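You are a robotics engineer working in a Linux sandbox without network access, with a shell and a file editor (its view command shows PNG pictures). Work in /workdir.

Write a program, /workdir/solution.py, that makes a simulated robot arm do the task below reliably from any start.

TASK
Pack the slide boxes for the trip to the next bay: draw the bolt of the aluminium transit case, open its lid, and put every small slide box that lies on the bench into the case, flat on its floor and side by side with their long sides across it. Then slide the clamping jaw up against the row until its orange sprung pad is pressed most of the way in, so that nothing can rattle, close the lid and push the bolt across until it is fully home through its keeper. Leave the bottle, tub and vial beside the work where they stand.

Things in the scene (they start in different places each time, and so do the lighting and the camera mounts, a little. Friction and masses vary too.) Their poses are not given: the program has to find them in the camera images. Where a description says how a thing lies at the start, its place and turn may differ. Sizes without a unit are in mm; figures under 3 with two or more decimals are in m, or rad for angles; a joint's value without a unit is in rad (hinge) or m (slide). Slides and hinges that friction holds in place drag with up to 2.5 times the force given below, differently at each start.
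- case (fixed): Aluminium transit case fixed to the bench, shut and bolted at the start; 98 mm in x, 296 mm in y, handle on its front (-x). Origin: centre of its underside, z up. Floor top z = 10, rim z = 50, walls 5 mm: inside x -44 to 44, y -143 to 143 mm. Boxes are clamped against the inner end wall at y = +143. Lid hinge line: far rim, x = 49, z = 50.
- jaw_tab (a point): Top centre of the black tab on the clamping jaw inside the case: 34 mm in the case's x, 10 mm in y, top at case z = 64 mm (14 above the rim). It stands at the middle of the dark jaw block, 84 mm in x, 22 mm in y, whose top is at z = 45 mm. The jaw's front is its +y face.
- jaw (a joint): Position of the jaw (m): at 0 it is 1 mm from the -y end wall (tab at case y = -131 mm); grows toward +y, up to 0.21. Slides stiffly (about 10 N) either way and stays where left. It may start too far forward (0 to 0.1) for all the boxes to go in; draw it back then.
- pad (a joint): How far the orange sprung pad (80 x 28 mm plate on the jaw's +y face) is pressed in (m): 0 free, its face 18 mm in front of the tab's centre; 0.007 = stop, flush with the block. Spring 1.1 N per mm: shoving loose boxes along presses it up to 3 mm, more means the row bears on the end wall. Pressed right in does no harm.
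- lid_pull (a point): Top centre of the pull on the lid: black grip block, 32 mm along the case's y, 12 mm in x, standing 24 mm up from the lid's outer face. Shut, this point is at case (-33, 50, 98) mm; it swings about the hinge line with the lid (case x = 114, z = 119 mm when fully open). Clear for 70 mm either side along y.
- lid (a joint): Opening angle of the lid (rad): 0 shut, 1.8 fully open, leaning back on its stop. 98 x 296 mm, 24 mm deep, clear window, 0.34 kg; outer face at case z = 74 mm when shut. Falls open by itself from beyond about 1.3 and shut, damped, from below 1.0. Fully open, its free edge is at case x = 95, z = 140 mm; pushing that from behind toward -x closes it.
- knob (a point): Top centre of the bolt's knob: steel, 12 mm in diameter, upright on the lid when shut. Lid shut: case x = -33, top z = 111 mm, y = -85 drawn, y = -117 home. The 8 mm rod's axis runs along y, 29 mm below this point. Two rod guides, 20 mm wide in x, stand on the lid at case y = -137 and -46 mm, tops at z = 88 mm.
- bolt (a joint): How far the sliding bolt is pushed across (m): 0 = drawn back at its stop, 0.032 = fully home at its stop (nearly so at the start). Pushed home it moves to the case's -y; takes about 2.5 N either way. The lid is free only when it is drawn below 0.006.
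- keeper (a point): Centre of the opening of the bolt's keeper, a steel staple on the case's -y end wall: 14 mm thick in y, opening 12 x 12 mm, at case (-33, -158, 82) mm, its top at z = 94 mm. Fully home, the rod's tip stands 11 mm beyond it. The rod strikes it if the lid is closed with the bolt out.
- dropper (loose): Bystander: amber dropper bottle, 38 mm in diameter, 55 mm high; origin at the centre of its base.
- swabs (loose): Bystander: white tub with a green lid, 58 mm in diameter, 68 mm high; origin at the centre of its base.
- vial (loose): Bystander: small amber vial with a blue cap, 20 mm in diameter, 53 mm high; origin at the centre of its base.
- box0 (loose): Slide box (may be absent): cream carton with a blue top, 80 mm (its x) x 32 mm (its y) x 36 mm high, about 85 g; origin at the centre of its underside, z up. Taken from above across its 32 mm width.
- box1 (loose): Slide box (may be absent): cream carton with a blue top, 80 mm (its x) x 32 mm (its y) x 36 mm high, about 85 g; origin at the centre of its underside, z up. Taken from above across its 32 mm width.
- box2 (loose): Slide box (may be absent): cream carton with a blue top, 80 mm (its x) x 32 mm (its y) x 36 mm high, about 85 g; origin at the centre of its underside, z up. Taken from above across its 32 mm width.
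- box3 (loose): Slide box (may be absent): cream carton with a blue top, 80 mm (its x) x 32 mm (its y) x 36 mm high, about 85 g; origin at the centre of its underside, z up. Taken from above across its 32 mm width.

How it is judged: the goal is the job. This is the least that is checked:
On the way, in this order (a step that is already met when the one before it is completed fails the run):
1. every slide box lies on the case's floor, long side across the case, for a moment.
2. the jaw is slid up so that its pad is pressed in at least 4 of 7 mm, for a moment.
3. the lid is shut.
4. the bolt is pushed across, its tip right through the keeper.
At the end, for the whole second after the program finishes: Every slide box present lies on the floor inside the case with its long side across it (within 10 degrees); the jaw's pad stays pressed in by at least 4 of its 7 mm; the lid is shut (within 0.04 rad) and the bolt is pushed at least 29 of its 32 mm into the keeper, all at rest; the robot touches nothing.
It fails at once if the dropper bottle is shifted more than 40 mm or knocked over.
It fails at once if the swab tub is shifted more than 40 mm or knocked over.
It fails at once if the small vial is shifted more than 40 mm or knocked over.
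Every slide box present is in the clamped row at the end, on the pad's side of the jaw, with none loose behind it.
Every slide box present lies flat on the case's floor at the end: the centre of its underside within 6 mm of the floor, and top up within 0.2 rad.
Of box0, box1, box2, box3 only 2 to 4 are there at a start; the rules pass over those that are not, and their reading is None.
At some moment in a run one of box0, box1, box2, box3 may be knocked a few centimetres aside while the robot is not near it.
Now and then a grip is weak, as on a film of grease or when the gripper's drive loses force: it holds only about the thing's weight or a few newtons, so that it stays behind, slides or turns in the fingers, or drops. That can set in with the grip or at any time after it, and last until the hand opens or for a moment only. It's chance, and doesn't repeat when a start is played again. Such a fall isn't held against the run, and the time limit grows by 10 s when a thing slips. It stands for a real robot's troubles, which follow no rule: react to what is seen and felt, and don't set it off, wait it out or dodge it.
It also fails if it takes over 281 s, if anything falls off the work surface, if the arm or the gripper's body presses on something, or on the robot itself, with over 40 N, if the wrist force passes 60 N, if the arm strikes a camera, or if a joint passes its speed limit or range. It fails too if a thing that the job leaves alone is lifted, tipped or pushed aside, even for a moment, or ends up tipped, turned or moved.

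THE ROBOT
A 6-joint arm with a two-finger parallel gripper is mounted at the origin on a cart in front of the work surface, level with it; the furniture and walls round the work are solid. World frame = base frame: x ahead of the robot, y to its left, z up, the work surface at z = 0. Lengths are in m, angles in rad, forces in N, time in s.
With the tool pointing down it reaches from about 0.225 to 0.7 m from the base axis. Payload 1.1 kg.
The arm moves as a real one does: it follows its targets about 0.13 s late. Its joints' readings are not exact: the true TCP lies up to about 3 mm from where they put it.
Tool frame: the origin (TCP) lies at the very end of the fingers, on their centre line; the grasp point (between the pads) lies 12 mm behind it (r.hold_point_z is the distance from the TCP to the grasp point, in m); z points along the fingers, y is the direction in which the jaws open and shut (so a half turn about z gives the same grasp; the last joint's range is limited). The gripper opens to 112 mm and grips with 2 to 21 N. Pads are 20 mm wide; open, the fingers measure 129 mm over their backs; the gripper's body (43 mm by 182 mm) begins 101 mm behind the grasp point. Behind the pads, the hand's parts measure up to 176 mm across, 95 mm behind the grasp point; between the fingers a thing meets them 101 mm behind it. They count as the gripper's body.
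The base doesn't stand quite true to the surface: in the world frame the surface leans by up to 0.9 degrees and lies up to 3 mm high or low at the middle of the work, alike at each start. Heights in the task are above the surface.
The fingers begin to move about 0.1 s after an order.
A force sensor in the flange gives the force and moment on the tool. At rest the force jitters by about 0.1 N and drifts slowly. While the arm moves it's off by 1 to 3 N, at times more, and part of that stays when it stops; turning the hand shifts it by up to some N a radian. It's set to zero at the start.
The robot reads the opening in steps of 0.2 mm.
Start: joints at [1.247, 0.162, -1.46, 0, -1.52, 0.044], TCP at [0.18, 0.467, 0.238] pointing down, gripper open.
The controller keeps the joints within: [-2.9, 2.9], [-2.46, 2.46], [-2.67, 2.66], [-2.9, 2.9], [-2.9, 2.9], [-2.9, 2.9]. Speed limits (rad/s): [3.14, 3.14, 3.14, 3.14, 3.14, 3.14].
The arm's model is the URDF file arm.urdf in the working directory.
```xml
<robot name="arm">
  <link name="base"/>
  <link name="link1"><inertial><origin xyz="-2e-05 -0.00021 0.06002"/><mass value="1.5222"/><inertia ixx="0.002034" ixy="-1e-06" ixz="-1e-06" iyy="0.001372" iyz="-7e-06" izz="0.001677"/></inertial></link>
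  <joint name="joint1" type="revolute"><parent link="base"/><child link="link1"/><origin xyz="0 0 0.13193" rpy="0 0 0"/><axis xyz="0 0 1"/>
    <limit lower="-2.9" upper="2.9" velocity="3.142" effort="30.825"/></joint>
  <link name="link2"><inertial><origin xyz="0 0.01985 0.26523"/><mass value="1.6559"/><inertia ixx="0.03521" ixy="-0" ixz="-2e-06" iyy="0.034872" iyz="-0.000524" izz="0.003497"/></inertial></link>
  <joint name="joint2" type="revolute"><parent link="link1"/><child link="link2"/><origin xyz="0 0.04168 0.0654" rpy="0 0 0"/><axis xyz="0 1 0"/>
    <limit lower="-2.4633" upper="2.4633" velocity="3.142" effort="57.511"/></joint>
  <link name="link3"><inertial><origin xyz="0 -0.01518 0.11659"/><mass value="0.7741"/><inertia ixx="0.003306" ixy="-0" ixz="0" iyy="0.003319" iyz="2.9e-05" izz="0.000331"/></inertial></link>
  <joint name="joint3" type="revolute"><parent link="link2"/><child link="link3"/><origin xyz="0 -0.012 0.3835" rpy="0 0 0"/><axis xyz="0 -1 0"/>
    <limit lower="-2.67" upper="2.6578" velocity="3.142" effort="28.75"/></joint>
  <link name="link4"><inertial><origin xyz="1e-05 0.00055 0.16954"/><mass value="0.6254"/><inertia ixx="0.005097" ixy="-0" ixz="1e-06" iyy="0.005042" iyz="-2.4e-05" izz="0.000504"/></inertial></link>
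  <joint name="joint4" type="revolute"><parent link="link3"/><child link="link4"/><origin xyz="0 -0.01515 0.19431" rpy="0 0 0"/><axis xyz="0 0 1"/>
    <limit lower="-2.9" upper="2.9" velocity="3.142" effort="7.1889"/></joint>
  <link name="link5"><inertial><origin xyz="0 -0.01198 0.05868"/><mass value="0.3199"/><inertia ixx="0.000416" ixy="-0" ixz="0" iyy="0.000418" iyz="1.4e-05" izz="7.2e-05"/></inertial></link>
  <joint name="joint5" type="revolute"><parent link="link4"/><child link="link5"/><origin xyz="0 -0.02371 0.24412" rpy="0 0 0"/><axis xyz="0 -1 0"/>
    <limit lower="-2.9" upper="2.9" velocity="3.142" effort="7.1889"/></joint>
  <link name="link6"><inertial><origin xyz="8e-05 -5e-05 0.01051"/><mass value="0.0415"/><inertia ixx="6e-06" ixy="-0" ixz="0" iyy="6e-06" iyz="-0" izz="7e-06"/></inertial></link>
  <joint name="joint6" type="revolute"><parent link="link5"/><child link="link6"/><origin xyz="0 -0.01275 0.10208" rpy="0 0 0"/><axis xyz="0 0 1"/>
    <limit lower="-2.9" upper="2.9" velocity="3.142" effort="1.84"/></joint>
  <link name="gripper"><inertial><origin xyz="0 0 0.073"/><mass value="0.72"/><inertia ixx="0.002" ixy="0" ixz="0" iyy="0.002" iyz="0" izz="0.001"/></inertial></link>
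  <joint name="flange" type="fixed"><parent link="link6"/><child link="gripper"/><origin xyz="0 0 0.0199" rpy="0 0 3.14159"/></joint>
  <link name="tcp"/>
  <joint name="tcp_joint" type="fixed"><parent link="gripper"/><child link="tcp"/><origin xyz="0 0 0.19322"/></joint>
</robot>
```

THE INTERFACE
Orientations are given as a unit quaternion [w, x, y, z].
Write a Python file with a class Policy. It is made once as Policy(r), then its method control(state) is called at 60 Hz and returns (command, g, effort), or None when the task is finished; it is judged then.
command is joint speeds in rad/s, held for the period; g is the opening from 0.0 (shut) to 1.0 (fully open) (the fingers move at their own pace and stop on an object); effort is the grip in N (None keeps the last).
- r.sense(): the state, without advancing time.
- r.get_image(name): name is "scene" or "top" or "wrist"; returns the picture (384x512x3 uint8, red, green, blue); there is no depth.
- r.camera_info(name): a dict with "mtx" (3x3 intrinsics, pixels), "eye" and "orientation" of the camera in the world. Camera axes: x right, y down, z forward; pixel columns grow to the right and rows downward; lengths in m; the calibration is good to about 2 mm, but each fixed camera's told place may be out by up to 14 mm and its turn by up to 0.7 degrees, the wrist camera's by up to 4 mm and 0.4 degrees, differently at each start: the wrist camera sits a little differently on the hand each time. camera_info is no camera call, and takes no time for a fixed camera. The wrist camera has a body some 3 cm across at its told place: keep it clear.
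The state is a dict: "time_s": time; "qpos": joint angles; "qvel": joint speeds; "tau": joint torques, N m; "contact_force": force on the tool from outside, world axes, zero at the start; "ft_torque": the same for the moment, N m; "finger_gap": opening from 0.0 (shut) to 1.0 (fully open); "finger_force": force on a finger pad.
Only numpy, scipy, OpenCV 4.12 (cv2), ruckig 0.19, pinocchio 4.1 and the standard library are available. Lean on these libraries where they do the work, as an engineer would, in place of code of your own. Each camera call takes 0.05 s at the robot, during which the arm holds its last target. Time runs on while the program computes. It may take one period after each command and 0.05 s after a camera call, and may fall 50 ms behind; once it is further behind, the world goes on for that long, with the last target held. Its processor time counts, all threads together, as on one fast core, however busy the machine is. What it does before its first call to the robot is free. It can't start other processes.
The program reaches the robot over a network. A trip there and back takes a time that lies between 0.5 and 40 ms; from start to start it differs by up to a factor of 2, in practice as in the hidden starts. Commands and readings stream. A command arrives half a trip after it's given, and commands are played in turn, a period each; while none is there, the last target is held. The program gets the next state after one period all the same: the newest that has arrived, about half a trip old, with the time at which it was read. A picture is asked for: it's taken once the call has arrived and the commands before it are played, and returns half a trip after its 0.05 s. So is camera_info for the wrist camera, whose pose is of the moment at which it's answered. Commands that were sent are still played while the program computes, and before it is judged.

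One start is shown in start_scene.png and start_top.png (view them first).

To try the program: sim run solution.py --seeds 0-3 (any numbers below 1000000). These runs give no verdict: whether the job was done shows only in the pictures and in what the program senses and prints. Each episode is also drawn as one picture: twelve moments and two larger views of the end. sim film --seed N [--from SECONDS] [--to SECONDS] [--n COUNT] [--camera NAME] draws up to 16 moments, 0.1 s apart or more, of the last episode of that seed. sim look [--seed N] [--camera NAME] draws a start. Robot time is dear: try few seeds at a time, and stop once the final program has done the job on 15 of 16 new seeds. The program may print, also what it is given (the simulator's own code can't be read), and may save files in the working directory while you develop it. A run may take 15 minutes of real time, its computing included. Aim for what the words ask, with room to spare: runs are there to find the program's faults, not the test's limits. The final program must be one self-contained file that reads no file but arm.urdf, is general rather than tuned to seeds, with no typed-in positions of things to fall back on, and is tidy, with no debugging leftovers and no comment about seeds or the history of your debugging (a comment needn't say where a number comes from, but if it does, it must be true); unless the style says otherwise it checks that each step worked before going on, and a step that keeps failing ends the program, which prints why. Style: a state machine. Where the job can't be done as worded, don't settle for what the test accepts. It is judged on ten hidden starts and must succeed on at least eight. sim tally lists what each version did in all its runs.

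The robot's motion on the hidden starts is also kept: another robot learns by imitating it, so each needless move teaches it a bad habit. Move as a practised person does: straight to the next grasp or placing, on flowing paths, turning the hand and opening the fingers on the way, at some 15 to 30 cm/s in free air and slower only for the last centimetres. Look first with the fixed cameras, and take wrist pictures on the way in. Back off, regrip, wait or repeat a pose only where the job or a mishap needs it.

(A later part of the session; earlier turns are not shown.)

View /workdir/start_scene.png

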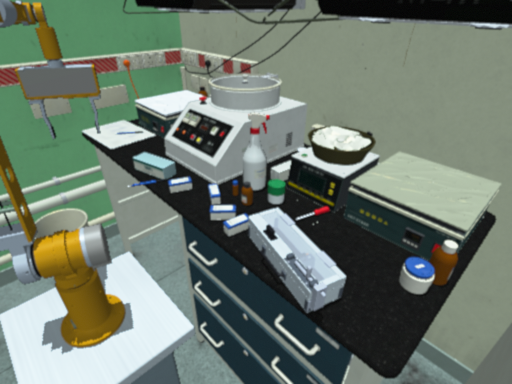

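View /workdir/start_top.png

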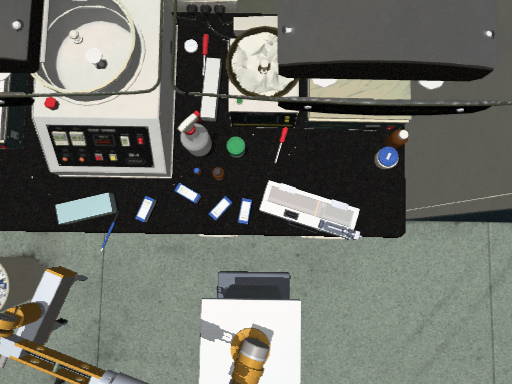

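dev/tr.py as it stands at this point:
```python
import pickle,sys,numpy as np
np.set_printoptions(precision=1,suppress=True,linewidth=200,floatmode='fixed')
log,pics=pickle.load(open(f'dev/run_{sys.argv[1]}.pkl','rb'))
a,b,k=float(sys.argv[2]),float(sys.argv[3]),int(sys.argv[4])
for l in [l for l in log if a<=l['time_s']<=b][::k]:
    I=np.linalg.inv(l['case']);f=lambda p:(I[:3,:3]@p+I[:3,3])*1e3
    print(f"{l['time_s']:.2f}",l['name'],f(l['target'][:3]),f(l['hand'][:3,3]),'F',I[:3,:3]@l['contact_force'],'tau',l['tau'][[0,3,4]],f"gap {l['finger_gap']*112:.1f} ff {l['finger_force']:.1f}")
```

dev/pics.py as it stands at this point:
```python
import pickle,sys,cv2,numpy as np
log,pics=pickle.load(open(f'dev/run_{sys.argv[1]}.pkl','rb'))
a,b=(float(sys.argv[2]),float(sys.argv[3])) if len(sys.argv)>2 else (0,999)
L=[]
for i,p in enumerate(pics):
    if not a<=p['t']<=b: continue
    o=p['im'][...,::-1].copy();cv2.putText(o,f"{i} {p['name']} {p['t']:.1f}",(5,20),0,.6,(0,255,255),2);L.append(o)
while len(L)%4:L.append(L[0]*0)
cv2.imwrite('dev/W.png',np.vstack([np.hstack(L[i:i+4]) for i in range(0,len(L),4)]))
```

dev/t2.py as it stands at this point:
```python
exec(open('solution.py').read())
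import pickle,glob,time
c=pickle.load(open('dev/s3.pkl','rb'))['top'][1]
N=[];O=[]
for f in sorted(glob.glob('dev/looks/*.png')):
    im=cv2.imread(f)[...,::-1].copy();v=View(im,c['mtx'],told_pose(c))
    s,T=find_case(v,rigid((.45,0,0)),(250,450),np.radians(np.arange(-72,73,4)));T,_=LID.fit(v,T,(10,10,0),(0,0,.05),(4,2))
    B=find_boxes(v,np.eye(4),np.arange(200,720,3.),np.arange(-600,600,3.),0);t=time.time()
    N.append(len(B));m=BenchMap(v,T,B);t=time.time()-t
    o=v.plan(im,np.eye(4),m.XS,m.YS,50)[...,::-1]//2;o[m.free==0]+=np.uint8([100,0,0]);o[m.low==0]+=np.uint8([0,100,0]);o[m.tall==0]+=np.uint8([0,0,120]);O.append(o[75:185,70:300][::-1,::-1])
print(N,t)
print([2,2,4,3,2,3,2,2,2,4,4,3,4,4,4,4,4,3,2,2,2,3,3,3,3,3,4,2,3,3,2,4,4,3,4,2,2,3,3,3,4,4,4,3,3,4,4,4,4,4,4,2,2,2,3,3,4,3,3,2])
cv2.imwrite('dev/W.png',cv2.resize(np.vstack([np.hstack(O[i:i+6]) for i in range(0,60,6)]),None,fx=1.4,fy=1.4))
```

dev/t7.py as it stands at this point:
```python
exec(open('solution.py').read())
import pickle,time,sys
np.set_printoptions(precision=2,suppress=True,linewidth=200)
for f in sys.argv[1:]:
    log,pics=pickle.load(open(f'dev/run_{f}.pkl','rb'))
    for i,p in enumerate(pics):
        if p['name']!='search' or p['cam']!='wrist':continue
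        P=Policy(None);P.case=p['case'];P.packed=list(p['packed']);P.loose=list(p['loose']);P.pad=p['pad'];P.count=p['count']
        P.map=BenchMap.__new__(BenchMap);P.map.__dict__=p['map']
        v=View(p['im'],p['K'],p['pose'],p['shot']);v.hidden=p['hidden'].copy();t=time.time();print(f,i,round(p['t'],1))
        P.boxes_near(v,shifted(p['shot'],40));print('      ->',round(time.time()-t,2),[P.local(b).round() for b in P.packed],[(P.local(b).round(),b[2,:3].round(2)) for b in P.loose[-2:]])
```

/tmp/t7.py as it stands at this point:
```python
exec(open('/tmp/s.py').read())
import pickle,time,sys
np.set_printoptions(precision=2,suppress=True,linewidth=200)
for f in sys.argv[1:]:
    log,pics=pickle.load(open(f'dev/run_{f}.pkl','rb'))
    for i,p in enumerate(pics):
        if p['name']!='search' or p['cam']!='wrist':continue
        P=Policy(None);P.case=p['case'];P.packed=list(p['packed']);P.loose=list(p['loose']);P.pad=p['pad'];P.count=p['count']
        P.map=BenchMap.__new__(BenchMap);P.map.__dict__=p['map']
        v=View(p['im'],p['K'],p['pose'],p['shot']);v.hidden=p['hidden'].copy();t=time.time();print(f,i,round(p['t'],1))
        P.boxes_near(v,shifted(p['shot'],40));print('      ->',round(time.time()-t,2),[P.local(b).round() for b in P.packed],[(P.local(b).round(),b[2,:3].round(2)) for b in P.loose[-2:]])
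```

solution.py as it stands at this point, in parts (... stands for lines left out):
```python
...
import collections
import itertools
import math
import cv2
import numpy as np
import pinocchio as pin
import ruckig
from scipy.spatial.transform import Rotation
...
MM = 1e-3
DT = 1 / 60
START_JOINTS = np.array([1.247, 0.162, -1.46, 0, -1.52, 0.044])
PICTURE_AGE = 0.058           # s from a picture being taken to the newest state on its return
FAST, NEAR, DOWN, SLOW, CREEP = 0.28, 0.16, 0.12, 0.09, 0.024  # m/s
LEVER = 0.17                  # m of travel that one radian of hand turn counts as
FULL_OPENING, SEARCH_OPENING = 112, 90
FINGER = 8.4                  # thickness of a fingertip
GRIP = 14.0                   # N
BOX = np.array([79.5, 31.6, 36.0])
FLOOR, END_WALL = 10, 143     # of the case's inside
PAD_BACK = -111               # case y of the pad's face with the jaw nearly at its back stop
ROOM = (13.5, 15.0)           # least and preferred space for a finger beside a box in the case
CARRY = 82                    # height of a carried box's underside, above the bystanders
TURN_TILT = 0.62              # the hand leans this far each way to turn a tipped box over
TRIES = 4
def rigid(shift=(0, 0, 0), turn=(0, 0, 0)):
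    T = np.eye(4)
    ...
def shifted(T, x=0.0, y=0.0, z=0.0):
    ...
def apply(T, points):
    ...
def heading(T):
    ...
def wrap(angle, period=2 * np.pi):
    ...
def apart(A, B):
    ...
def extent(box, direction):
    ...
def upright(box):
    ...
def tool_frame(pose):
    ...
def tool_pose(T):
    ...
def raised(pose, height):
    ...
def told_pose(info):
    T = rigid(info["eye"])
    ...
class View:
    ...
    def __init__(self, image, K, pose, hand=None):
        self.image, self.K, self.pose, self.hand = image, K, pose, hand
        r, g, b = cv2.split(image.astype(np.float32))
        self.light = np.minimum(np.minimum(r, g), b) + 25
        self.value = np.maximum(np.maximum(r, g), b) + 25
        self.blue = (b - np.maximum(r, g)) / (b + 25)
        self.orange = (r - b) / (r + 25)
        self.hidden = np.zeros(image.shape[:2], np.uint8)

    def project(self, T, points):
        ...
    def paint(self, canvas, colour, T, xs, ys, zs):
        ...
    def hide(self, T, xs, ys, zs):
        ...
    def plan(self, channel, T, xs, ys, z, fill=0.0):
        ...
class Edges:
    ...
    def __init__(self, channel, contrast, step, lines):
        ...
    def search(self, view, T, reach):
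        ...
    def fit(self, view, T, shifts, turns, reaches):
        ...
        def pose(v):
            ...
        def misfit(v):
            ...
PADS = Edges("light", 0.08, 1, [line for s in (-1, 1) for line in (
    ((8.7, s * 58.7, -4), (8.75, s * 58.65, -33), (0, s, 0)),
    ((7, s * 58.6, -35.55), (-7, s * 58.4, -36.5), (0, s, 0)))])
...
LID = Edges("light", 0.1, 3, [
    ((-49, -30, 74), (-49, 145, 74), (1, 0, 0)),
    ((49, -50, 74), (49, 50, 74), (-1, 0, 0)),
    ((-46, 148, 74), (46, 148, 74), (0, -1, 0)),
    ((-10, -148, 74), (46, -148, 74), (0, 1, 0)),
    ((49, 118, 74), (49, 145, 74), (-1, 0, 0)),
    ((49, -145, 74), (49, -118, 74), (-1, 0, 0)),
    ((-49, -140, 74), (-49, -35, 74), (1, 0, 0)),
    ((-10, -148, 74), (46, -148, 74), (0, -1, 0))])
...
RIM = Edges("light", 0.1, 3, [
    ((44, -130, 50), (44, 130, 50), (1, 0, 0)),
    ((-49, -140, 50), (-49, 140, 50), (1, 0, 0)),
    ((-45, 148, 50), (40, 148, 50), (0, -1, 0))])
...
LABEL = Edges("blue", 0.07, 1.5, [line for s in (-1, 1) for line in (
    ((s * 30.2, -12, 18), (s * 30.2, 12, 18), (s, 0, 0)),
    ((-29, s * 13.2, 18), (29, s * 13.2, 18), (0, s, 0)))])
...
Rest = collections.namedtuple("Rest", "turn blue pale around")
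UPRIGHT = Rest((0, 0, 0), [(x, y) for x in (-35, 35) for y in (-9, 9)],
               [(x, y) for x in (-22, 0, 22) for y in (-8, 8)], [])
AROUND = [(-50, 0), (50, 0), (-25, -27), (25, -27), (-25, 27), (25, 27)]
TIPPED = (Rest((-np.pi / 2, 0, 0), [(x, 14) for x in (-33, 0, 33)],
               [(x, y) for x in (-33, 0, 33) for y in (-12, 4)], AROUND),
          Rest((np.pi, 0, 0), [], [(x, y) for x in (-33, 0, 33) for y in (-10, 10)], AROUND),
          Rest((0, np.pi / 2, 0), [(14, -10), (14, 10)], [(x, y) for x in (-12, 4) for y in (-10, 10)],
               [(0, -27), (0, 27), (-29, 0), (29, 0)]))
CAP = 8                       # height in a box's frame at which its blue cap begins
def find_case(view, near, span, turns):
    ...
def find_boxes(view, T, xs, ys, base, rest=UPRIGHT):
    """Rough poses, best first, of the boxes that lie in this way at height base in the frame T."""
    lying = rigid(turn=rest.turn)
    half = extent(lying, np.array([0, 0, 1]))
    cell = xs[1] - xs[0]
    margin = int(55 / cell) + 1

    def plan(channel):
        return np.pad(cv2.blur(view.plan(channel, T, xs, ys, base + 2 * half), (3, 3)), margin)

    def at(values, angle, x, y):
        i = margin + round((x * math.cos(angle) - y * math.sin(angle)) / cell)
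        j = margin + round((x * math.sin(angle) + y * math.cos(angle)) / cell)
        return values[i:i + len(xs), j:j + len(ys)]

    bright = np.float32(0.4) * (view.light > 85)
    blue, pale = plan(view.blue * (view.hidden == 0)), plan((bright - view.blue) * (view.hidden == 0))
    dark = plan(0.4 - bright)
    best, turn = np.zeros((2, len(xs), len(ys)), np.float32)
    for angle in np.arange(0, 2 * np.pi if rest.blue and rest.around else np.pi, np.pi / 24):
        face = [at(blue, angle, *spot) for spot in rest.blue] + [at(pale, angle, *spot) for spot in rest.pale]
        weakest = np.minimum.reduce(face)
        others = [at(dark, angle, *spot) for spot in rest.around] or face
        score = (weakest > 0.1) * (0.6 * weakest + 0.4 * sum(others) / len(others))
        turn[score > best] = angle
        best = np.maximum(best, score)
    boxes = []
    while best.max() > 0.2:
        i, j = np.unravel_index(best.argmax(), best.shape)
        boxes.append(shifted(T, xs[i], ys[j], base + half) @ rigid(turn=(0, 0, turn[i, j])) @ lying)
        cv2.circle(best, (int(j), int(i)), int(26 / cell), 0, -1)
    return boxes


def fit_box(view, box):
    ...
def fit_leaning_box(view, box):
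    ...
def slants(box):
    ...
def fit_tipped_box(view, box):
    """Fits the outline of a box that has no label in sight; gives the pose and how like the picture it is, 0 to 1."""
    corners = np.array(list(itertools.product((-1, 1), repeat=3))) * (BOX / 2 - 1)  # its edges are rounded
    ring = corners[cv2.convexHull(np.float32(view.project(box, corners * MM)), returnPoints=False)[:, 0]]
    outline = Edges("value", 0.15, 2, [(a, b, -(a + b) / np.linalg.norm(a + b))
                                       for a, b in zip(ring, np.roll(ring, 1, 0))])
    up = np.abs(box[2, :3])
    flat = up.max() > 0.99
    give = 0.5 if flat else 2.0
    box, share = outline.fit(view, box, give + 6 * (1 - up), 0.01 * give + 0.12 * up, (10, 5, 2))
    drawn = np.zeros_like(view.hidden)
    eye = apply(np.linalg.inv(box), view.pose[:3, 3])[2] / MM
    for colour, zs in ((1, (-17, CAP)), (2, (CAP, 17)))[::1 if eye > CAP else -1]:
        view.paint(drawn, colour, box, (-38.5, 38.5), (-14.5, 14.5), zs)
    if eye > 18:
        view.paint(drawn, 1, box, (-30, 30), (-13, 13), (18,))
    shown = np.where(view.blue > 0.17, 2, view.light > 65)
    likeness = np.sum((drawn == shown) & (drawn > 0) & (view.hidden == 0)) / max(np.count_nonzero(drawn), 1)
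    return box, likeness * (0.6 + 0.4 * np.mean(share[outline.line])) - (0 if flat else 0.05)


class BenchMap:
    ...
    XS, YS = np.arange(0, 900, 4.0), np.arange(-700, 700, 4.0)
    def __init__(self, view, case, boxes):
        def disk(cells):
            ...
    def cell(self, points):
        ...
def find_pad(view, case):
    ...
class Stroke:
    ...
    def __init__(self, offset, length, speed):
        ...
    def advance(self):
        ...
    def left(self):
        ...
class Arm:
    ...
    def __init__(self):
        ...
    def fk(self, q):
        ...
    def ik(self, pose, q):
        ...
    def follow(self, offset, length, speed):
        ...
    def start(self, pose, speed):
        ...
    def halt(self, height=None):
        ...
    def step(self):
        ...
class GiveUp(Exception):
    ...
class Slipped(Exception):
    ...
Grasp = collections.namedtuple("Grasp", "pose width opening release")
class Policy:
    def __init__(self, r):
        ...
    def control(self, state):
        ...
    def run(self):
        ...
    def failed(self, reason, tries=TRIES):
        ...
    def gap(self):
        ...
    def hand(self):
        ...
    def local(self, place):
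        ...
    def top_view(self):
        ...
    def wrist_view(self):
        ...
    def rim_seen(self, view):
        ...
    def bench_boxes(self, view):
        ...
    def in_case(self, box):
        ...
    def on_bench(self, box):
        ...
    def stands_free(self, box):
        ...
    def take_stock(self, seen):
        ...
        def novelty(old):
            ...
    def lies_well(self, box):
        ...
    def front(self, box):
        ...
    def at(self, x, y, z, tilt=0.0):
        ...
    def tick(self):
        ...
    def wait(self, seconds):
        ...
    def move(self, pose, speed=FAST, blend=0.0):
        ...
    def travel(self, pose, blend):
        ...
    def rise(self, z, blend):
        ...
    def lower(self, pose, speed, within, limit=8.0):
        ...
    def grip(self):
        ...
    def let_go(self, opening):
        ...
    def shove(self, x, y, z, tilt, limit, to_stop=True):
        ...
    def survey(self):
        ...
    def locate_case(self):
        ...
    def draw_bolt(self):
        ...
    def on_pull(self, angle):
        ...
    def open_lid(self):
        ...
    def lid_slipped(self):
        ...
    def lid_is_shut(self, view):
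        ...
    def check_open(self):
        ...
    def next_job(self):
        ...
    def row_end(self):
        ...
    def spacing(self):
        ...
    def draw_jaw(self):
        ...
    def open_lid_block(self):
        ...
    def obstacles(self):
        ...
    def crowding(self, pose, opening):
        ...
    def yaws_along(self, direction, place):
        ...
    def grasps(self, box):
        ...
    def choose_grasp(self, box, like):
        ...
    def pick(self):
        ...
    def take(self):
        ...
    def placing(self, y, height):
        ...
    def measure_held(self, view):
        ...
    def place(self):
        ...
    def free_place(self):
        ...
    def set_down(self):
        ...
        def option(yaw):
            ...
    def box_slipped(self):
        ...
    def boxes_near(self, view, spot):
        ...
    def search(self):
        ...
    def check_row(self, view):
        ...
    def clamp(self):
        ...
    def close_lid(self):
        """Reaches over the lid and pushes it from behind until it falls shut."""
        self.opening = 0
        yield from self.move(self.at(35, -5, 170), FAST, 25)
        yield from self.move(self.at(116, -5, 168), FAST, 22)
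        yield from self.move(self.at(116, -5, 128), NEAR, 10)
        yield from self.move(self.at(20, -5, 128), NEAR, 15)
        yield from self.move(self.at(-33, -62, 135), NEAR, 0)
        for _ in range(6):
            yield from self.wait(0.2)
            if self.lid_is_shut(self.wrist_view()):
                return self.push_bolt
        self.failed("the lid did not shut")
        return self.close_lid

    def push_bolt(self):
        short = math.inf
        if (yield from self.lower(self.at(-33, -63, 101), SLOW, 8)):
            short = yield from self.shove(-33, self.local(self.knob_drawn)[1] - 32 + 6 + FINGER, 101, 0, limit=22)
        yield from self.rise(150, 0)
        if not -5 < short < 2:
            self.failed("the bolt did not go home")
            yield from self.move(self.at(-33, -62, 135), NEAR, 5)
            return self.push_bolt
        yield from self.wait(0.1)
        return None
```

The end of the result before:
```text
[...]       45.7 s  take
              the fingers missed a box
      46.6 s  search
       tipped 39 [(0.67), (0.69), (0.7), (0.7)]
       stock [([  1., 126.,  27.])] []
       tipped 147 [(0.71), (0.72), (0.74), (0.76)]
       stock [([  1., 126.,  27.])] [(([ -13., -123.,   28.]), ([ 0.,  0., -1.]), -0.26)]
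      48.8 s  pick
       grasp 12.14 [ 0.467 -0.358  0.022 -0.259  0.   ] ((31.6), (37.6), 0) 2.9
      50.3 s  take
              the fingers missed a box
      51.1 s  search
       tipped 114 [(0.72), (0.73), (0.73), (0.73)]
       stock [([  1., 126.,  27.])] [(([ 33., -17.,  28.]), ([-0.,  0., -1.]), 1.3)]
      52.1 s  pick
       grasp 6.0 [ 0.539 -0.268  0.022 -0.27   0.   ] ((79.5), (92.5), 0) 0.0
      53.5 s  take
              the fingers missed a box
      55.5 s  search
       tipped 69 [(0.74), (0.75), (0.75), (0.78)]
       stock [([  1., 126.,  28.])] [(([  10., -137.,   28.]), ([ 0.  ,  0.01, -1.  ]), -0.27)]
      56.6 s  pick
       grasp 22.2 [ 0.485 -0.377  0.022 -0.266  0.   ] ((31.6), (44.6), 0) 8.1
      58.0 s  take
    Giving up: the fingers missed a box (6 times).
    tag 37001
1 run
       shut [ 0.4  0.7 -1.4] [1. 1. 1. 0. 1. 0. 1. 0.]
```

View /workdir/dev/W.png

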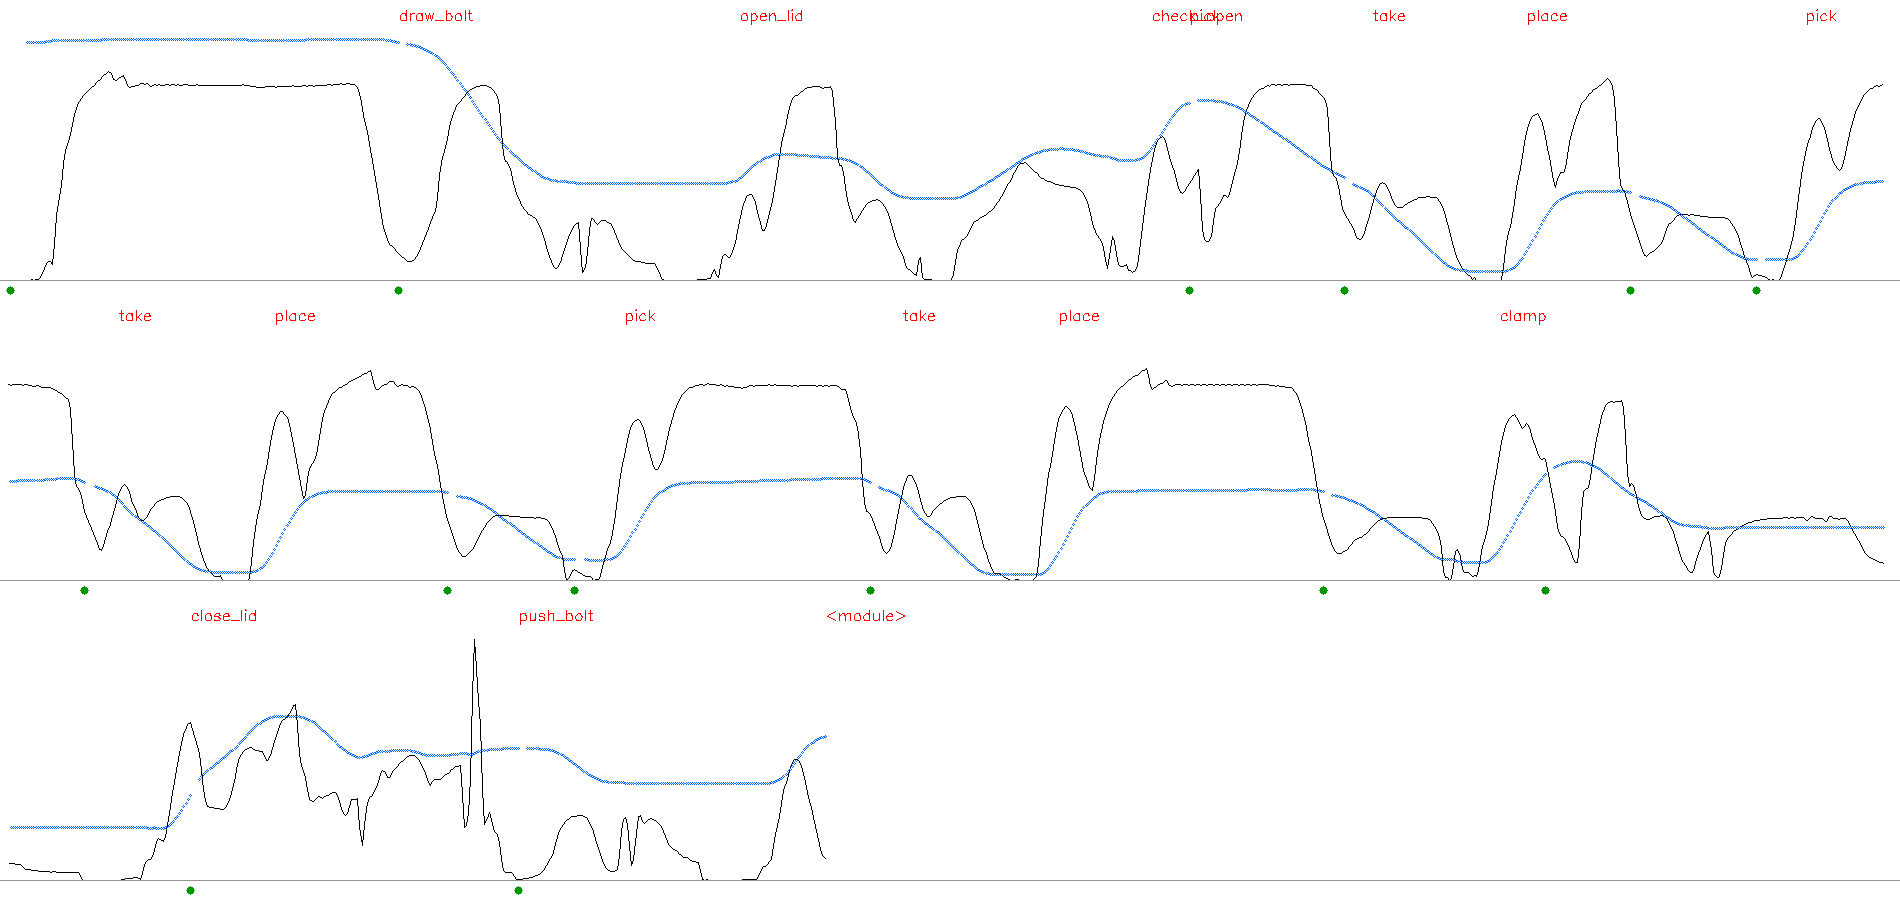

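```bash
cd /workdir; python3 dev/tr.py 34752 33.2 34.1 2; python3 dev/pics.py 37001 25 40.2; cat > dev/t9.py <<'E'
import pickle,glob,numpy as np
for f in glob.glob('dev/run_*.pkl'):
    log,_=pickle.load(open(f,'rb'));L=[l for l in log if l['name']=='close_lid'][:170]
    if L:
        F=np.array([l['contact_force'] for l in L]);print(f,np.abs(F-F[5]).max(0).round(1),max(np.abs(l['qvel']).max() for l in L).round(2))
E
python3 dev/t9.py
```

View /workdir/dev/W.png

```text
33.20 close_lid [ 22.4  -5.8 128.1] [ 49.6  -5.0 133.3] F [3.1 0.9 4.6] tau [ 0.5 -0.3 -0.5] gap 0.5 ff 1.9
33.23 close_lid [ 19.0  -7.3 128.3] [ 43.7  -5.0 132.5] F [2.3 1.2 2.4] tau [ 0.5 -0.3 -0.4] gap 0.5 ff 1.5
33.27 close_lid [ 15.8  -9.7 128.6] [ 38.0  -5.0 131.2] F [3.0 1.1 1.0] tau [ 0.5 -0.3 -0.4] gap 0.5 ff 1.0
33.30 close_lid [ 12.6 -13.0 129.0] [ 32.5  -4.9 129.9] F [ 2.0  0.3 -0.8] tau [-0.6 -0.3 -0.4] gap 0.5 ff 0.7
33.33 close_lid [  9.1 -16.7 129.4] [ 27.3  -5.0 129.0] F [ 1.5  0.3 -0.5] tau [-0.6 -0.3 -0.2] gap 0.5 ff 0.4
33.37 close_lid [  5.5 -20.6 129.9] [ 22.7  -5.3 128.5] F [ 0.8  2.7 -0.4] tau [-2.7 -0.5 -0.0] gap 0.5 ff 0.2
33.40 close_lid [  1.9 -24.5 130.4] [ 18.5  -7.6 128.3] F [ 0.1  0.6 -0.2] tau [-1.1 -0.4  0.1] gap 0.5 ff 0.1
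33.43 close_lid [ -1.7 -28.3 130.9] [ 14.7 -10.5 128.4] F [ 0.1  0.9 -0.5] tau [-0.6 -0.4  0.1] gap 0.5 ff 0.0
33.47 close_lid [ -5.3 -32.2 131.3] [ 10.9 -13.6 128.6] F [-0.2  0.4  0.1] tau [-0.8 -0.4  0.1] gap 0.5 ff 0.0
33.50 close_lid [ -8.9 -36.1 131.8] [  7.3 -17.1 128.9] F [ 0.1  0.1 -0.3] tau [-0.6 -0.4  0.1] gap 0.5 ff 0.0
33.53 close_lid [-12.6 -40.0 132.3] [  3.6 -20.8 129.3] F [ 0.8  0.0 -0.5] tau [-0.6 -0.5  0.1] gap 0.5 ff 0.0
33.57 close_lid [-16.2 -43.9 132.8] [ -0.0 -24.7 129.8] F [-0.1  0.5 -0.7] tau [-0.6 -0.5  0.1] gap 0.5 ff 0.0
33.60 close_lid [-19.8 -47.8 133.3] [ -3.7 -28.7 130.4] F [-0.1  0.5 -0.0] tau [-0.5 -0.5  0.0] gap 0.5 ff 0.0
33.63 close_lid [-23.4 -51.6 133.7] [ -6.8 -31.5 130.7] F [ 2.2  8.7 -4.6] tau [-0.6 -2.2 -0.6] gap 0.5 ff 2.4
33.67 close_lid [-26.7 -55.2 134.2] [ -9.3 -31.8 130.1] F [ 6.0 11.3 -7.5] tau [-7.1 -2.9 -1.6] gap 0.5 ff 4.3
33.70 close_lid [-29.5 -58.2 134.5] [-13.3 -34.6 130.1] F [ 5.9 10.3 -1.5] tau [-7.6 -2.8 -1.4] gap 0.5 ff 0.9
33.73 close_lid [-31.4 -60.3 134.8] [-20.4 -43.4 132.0] F [-2.9 -0.3  1.3] tau [-0.5 -0.2  0.2] gap 0.5 ff 0.0
33.77 close_lid [-32.5 -61.5 134.9] [-23.5 -51.4 133.0] F [-0.8 -1.2  0.1] tau [ 2.6 -0.2  0.1] gap 0.5 ff 0.0
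33.80 close_lid [-32.9 -61.9 135.0] [-25.8 -55.1 133.8] F [ 0.0 -1.7  0.8] tau [0.8 0.2 0.1] gap 0.5 ff 0.0
33.83 close_lid [-33.0 -62.0 135.0] [-28.3 -56.5 134.3] F [ 0.2 -0.1  0.5] tau [-0.6 -0.1  0.1] gap 0.5 ff 0.0
33.87 close_lid [-33.0 -62.0 135.0] [-30.5 -58.4 134.6] F [-0.4  0.9  0.1] tau [-0.5 -0.2  0.2] gap 0.5 ff 0.0
33.90 close_lid [-33.0 -62.0 135.0] [-31.6 -60.3 134.9] F [-0.1  1.2 -0.1] tau [-0.5 -0.1  0.2] gap 0.5 ff 0.0
33.93 close_lid [-33.0 -62.0 135.0] [-32.4 -62.0 135.1] F [-0.1 -0.3 -0.0] tau [ 0.6 -0.1  0.2] gap 0.5 ff 0.0
33.97 close_lid [-33.0 -62.0 135.0] [-32.8 -62.3 135.2] F [0.1 1.1 0.0] tau [-0.6 -0.2  0.1] gap 0.5 ff 0.0
34.00 close_lid [-33.0 -62.0 135.0] [-33.1 -62.6 135.3] F [ 0.3  1.0 -0.0] tau [-0.5 -0.1  0.1] gap 0.5 ff 0.0
34.03 close_lid [-33.0 -62.0 135.0] [-33.2 -62.9 135.3] F [ 0.2  0.3 -0.1] tau [-0.2 -0.1  0.1] gap 0.5 ff 0.0
34.07 push_bolt [-33.0 -62.0 135.0] [-33.2 -62.9 135.3] F [ 0.1  0.8 -0.1] tau [-0.5 -0.1  0.1] gap 0.5 ff 0.0
dev/run_36501.pkl [11.7  8.2  9.3] 1.74
dev/run_34779.pkl [9.4 7.4 6.6] 1.76
dev/run_35029.pkl [11.3  9.5  8. ] 1.76
dev/run_34365.pkl [13.1 10.  10.4] 1.76
dev/run_34752.pkl [11.2  7.8  9. ] 1.73
dev/run_38277.pkl [11.7  6.9  8.6] 1.76
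dev/run_34018.pkl [10.2  9.6  7.2] 1.75
dev/run_35341.pkl [5.6 4.7 5.9] 1.74
dev/run_37392.pkl [16.2 12.6 13.9] 1.71
dev/run_38006.pkl [5.1 2.8 5.5] 1.52
```

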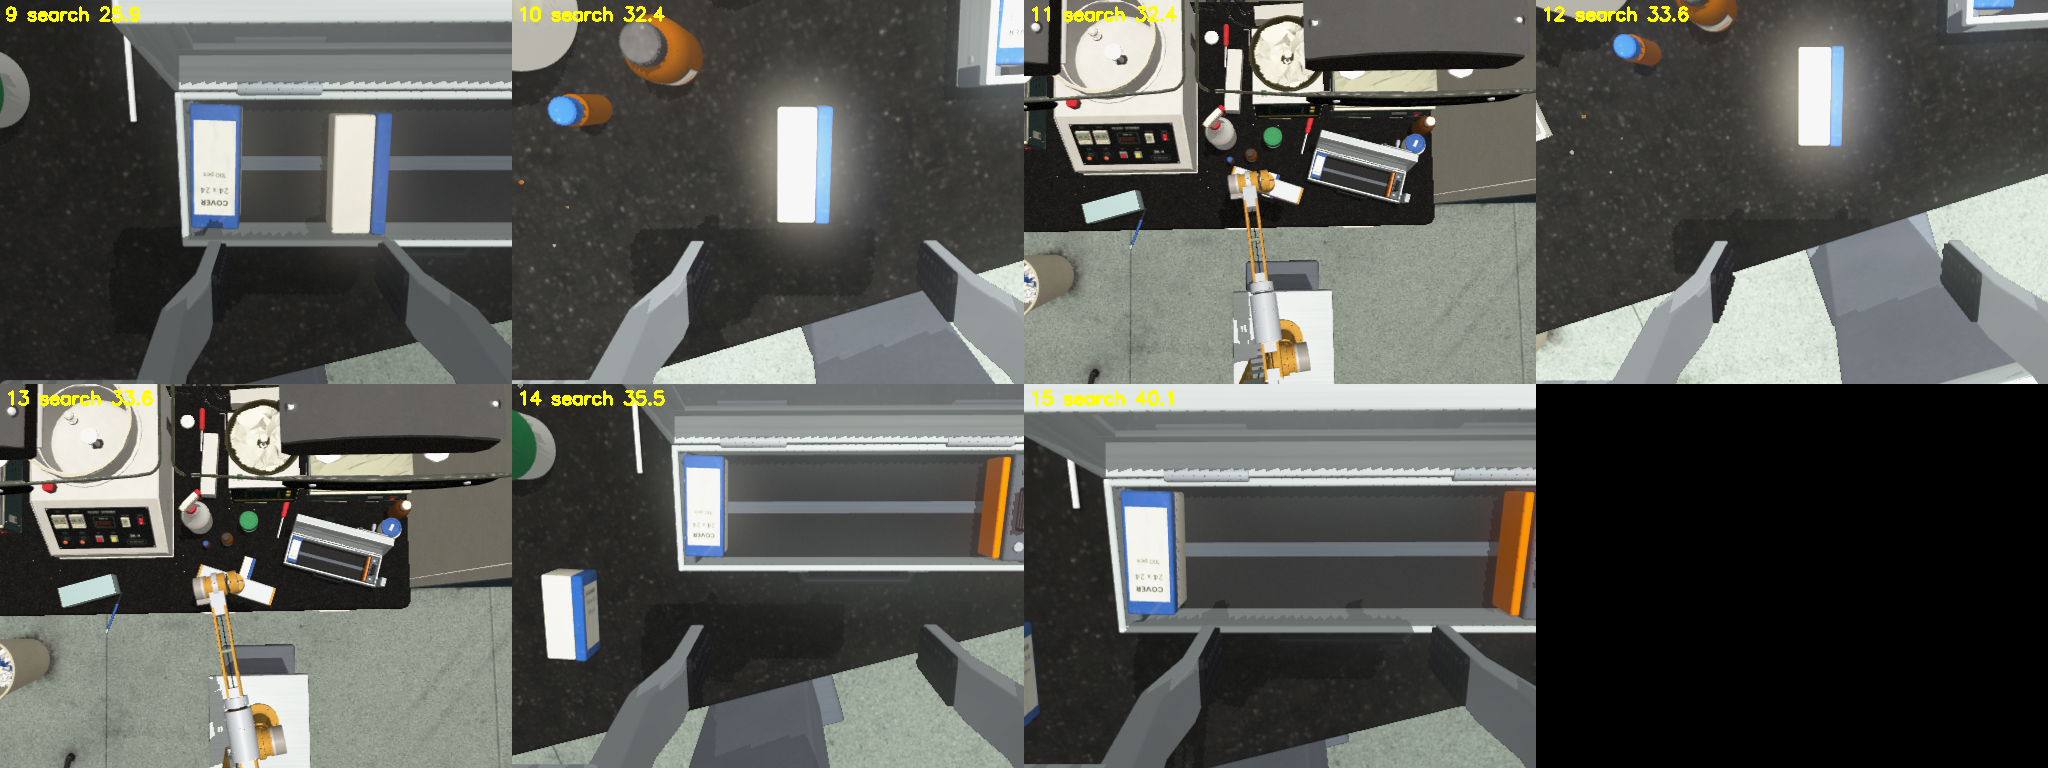

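```bash
cd /workdir; cat > dev/edit9.py <<'E'
exec(open('dev/ed.py').read())
rep('''self.blue = (b - np.maximum(r, g)) / (b + 25)''','''self.blue = (b - (r + g) / 2) / (b + 25)''')
between('''    bright = np.float32(0.4)''','''        turn[score > best]''','''    in_sight = view.hidden == 0
    blue = plan(np.minimum(view.blue - 0.08, 0.4) * in_sight)
    pale = plan(np.minimum(0.5 - view.blue, 0.4) * (in_sight & (view.light > 85)))
    level = plan(np.log(view.value))
    best, turn = np.zeros((2, len(xs), len(ys)), np.float32)
    for angle in np.arange(0, 2 * np.pi if rest.blue and rest.around else np.pi, np.pi / 24):
        face = [at(blue, angle, *spot) for spot in rest.blue] + [at(pale, angle, *spot) for spot in rest.pale]
        weakest, overall = np.minimum.reduce(face), sum(face) / len(face)
        if rest.around:
            dimmest = np.minimum.reduce([at(level, angle, *spot) for spot in rest.pale])
            overall = sum(np.clip(dimmest - at(level, angle, *spot), 0, 0.6) for spot in rest.around) / len(rest.around)
            weakest = np.minimum(weakest, overall)
        score = (weakest > 0.09) * (0.6 * weakest + 0.4 * overall)
''')
rep('''    while best.max() > 0.2:''','''    while best.max() > (0.13 if rest.around else 0.19) and len(boxes) < 5:''')
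between('''    shown = np.where(''','''    return box, likeness''','''    inside, around = drawn > 0, cv2.dilate(drawn, np.ones((31, 31), np.uint8)) > 0
    if not inside.any():
        return box, 0.0
    lit, ground = np.percentile(view.light[inside], 65), np.percentile(view.light[around & ~inside], 30)
    shown = np.where(view.blue > 0.22, 2, view.light > 0.85 * math.sqrt(lit * ground))
    likeness = np.mean(((drawn == shown) & (view.hidden == 0))[inside]) * np.clip(2 * math.log(lit / ground), 0, 1)
''')
rep('''        yield from self.move(self.at(20, -5, 128), NEAR, 15)
        yield from self.move(self.at(-33, -62, 135), NEAR, 0)
        for _ in range(6):
            yield from self.wait(0.2)
''','''        yield from self.move(self.at(-33, -5, 132), NEAR, 14)
        yield from self.move(self.at(-33, -62, 132), NEAR, 0)
        for _ in range(8):
            yield from self.wait(0.1)
''')
rep('''            yield from self.wait(0.1)
            if self.lid_is_shut''','''            yield from self.wait(0.12)
            if self.lid_is_shut''')
rep('for _ in range(8):','for _ in range(12):')
save()
E
python3 dev/edit9.py; python3 dev/t2.py; python3 dev/t7.py 37001 37066 36307 | grep -v stock | sed 's/np.float64//g; s/array//g' | awk '{ if ($1=="->") print "     " $2 substr($0,length($0)-60); else printf "%s", $0}'
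cat > dev/t10.py <<'E'
exec(open('solution.py').read())
import pickle,glob
for f in sorted(glob.glob('dev/run_*.pkl')):
    log,pics=pickle.load(open(f,'rb'));o=[]
    for p in pics:
        if p['cam']=='wrist' and p['name']=='pick' and p.get('spot') is not None:
            v=View(p['im'],p['K'],p['pose']);v.hidden=p['hidden'];g=np.arange(-100,100,2.)
            B=find_boxes(v,p['spot'],g,g,-18);b=fit_box(v,min(B,key=lambda b:apart(b,p['spot']))) if B else None
            if b is None:o.append('MISS');continue
            o.append((len(B),round(float(v.plan(v.blue,b,np.array([34,35.]),np.array([0,1.]),18).mean()),2),round(b[2,3]*1e3)))
        if p['cam']=='top' and p['case'] is not None:
            v=View(p['im'],p['K'],p['pose']);B=find_boxes(v,np.eye(4),np.arange(200,720,3.),np.arange(-600,600,3.),0)
            o.append('T%d'%sum((np.linalg.inv(p['case'])@b)[1,3]>.148 or (np.linalg.inv(p['case'])@b)[1,3]<-.148 for b in B))
    print(f,o)
E
python3 dev/t10.py
```

```text
[2, 2, 4, 3, 2, 3, 2, 2, 2, 4, 4, 3, 4, 4, 4, 4, 4, 3, 2, 2, 2, 3, 3, 3, 3, 3, 4, 2, 3, 3, 2, 4, 4, 3, 4, 2, 2, 3, 3, 3, 4, 4, 4, 3, 3, 4, 4, 4, 4, 4, 4, 2, 2, 2, 3, 3, 4, 3, 3, 2] 0.004060983657836914
[2, 2, 4, 3, 2, 3, 2, 2, 2, 4, 4, 3, 4, 4, 4, 4, 4, 3, 2, 2, 2, 3, 3, 3, 3, 3, 4, 2, 3, 3, 2, 4, 4, 3, 4, 2, 2, 3, 3, 3, 4, 4, 4, 3, 3, 4, 4, 4, 4, 4, 4, 2, 2, 2, 3, 3, 4, 3, 3, 2]
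37001 6 18.7     0.052., 126.,  28.])] [(([-266.,  498.,   20.]), ([0., 0., 1.]))]
37001 9 25.9   tipped 37 [(0.65), (0.74), (0.76), (0.88)]     0.31[  1., 126.,  27.])] [(([-4., 32., 26.]), ([-0., -1., -0.]))]
37001 10 32.4   tipped 11 [(0.71), (0.72), (0.78), (0.8)]     0.181., 126.,  27.])] [(([-94., 256.,  16.]), ([-0., -1.,  0.]))]
37001 12 33.6   tipped 8 [(0.76), (0.76), (0.76), (0.8)]     0.171., 126.,  27.])] [(([-94., 257.,  16.]), ([-0., -1.,  0.]))]
37001 14 35.5   tipped 6 [(0.02), (0.03), (0.04), (0.08)]     0.2      -> 0.2 [([  2., 126.,  28.])] []
37001 15 40.1   tipped 21 [(0.48), (0.56), (0.56), (0.58)]     0.25      -> 0.25 [([  1., 126.,  28.])] []
37001 16 44.3   tipped 18 [(0.53), (0.54), (0.57), (0.6)]     0.24      -> 0.24 [([  1., 126.,  28.])] []
37001 17 47.6   tipped 0 []     0.13      -> 0.13 [([  1., 126.,  27.])] []
37001 19 48.8   tipped 3 [(0.39), (0.41), (0.48)]     0.15      -> 0.15 [([  1., 126.,  27.])] []
37001 20 52.1   tipped 6 [(0.42), (0.43), (0.48), (0.5)]     0.16      -> 0.16 [([  1., 126.,  27.])] []
37001 21 56.6   tipped 18 [(0.53), (0.54), (0.57), (0.6)]     0.24      -> 0.24 [([  1., 126.,  28.])] []
37066 5 13.9   tipped 15 [(0.66), (0.72), (0.82), (0.92)]     0.2.]), ([0., 0., 1.])), (([-4., 81., 28.]), ([ 0., -0., -1.]))]
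37066 6 19.6   tipped 12 [(0.59), (0.73), (0.84), (0.97)]     0.19, 0., 1.])), (([ 18., 234.,  18.]), ([ 0.  ,  0.01, -1.  ]))]
37066 12 30.5   tipped 24 [(0.7), (0.71), (0.74), (0.85)]     0.27.  ,  0.04, -1.  ])), (([-2., 32., 26.]), ([-0., -1., -0.]))]
37066 13 36.6   tipped 8 [(0.67), (0.77), (0.79), (0.87)]     0.17,  0.04, -1.  ])), (([-80., 319.,  16.]), ([-0., -1.,  0.]))]
37066 17 49.4   tipped 3 [(0.73), (0.79), (0.97)]     0.16 0.  ])), (([-117.,  445.,   18.]), ([ 0.  ,  0.01, -1.  ]))]
37066 18 56.1     0.05.  ,  0.04, -1.  ])), (([-81., 326.,  17.]), ([0., 0., 1.]))]
37066 20 60.5   tipped 14 [(0.6), (0.7), (0.72), (0.96)]     0.264, -1.  ])), (([-33., 236.,  16.]), ([ 0.  , -1.  , -0.01]))]
37066 21 67.3     0.05,  0.04, -1.  ])), (([-40., 249.,  20.]), ([-0., -0.,  1.]))]
37066 25 80.1   tipped 8 [(0.55), (0.68), (0.69), (0.87)]     0.17, 28.])] [(([-110.,  413.,   16.]), ([-0.  , -1.  ,  0.01]))]
37066 26 86.4     0.05[ 0., 19., 28.])] [(([-112.,  412.,   16.]), ([0., 0., 1.]))]
37066 28 91.7     0.12, ([ 0., 19., 28.])] [(([-6., 33., 67.]), ([-0., -0.,  1.]))]
36307 4 13.6   tipped 16 [(0.53), (0.7), (0.75), (0.85)]     0.21, 0., 1.])), (([-74., 218.,  18.]), ([-0.  , -0.01, -1.  ]))]
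36307 10 24.8   tipped 21 [(0.67), (0.68), (0.69), (0.8)]     0.27.  ,  0.01, -1.  ])), (([-1., 62., 26.]), ([-0., -1.,  0.]))]
36307 11 27.9   tipped 21 [(0.7), (0.71), (0.74), (0.78)]     0.260.01, -1.  ])), (([-5., 63., 47.]), ([ 0.35, -0.94,  0.01]))]
36307 12 33.8   tipped 8 [(0.68), (0.8), (0.81), (0.89)]     0.170.01, -1.  ])), (([-185.,  324.,   16.]), ([-0., -1., -0.]))]
36307 16 45.1   tipped 3 [(0.74), (0.84), (0.98)]     0.15-1.,  0.])), (([-79., 256.,  18.]), ([-0.01,  0.01, -1.  ]))]
36307 17 52.0   tipped 8 [(0.69), (0.72), (0.72), (0.91)]     0.18[-0., -1.,  0.])), (([-84., 262.,  16.]), ([-0., -1.,  0.]))]
36307 18 59.8     0.05, ([-0., -1.,  0.])), (([-85., 265.,  20.]), ([0., 0., 1.]))]
36307 20 63.8     0.11[-0., -1.,  0.])), (([-73., 267.,  17.]), ([-0., -0.,  1.]))]
36307 24 75.7     0.05., 19., 28.])] [(([-169.,  342.,   20.]), ([-0., -0.,  1.]))]
36307 26 80.8   tipped 25 [(0.54), (0.54), (0.54), (0.59)]     0.32[  1., 112.,  28.]), ([ 2., 65., 30.]), ([-4., 22., 28.])] []
dev/run_34018.pkl [(1, 0.47, 17), 'T3', (2, 0.47, 12), 'T2', (1, 0.47, 11), 'T1', (1, 0.48, 10)]
dev/run_34365.pkl [(1, 0.3, 16), 'T2', (1, 0.42, 13), 'T1', (1, 0.31, 13)]
dev/run_34752.pkl [(1, 0.38, 15), 'T2', (1, 0.36, 14), 'T1', (1, 0.48, 12)]
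dev/run_34779.pkl [(1, 0.37, 16), 'T2', (1, 0.48, 12), 'T1', (1, 0.48, 10)]
dev/run_35029.pkl [(1, 0.38, 15), 'T1', (1, 0.35, 13)]
dev/run_35341.pkl [(1, 0.49, 13), 'T3', (1, 0.4, 12), 'T2', (1, 0.46, 12), 'T1', (1, 0.44, 10)]
dev/run_36307.pkl [(1, 0.39, 17), (1, 0.47, 12), 'T2', (1, 0.38, 14), (1, 0.46, 11), 'T0', (1, 0.37, 16), (1, 0.45, 15), 'T0', (1, 0.35, 14), 'T0']
dev/run_36501.pkl [(1, 0.45, 13), 'T3', (1, 0.42, 15), 'T2', (1, 0.46, 12), 'T1', (1, 0.47, 11)]
dev/run_37001.pkl [(1, 0.37, 16), (1, 0.37, 11), 'T0', 'T0', 'T0']
dev/run_37066.pkl [(1, 0.47, 17), (1, 0.44, 13), 'T2', (1, 0.47, 14), (1, 0.48, 13), 'T0', (1, 0.46, 12), (1, 0.39, 15), 'T0', (1, 0.39, 13), 'T0']
dev/run_37388.pkl ['T0']
dev/run_37392.pkl [(1, 0.45, 15), 'T3', (1, 0.42, 12), 'T2', (1, 0.44, 13), 'T1', (1, 0.37, 12)]
dev/run_37743.pkl ['T1', 'T0']
dev/run_38006.pkl ['T2', 'T1', 'T0']
dev/run_38277.pkl [(1, 0.48, 13), 'T2', (1, 0.4, 14), 'T1', (1, 0.48, 11)]
```

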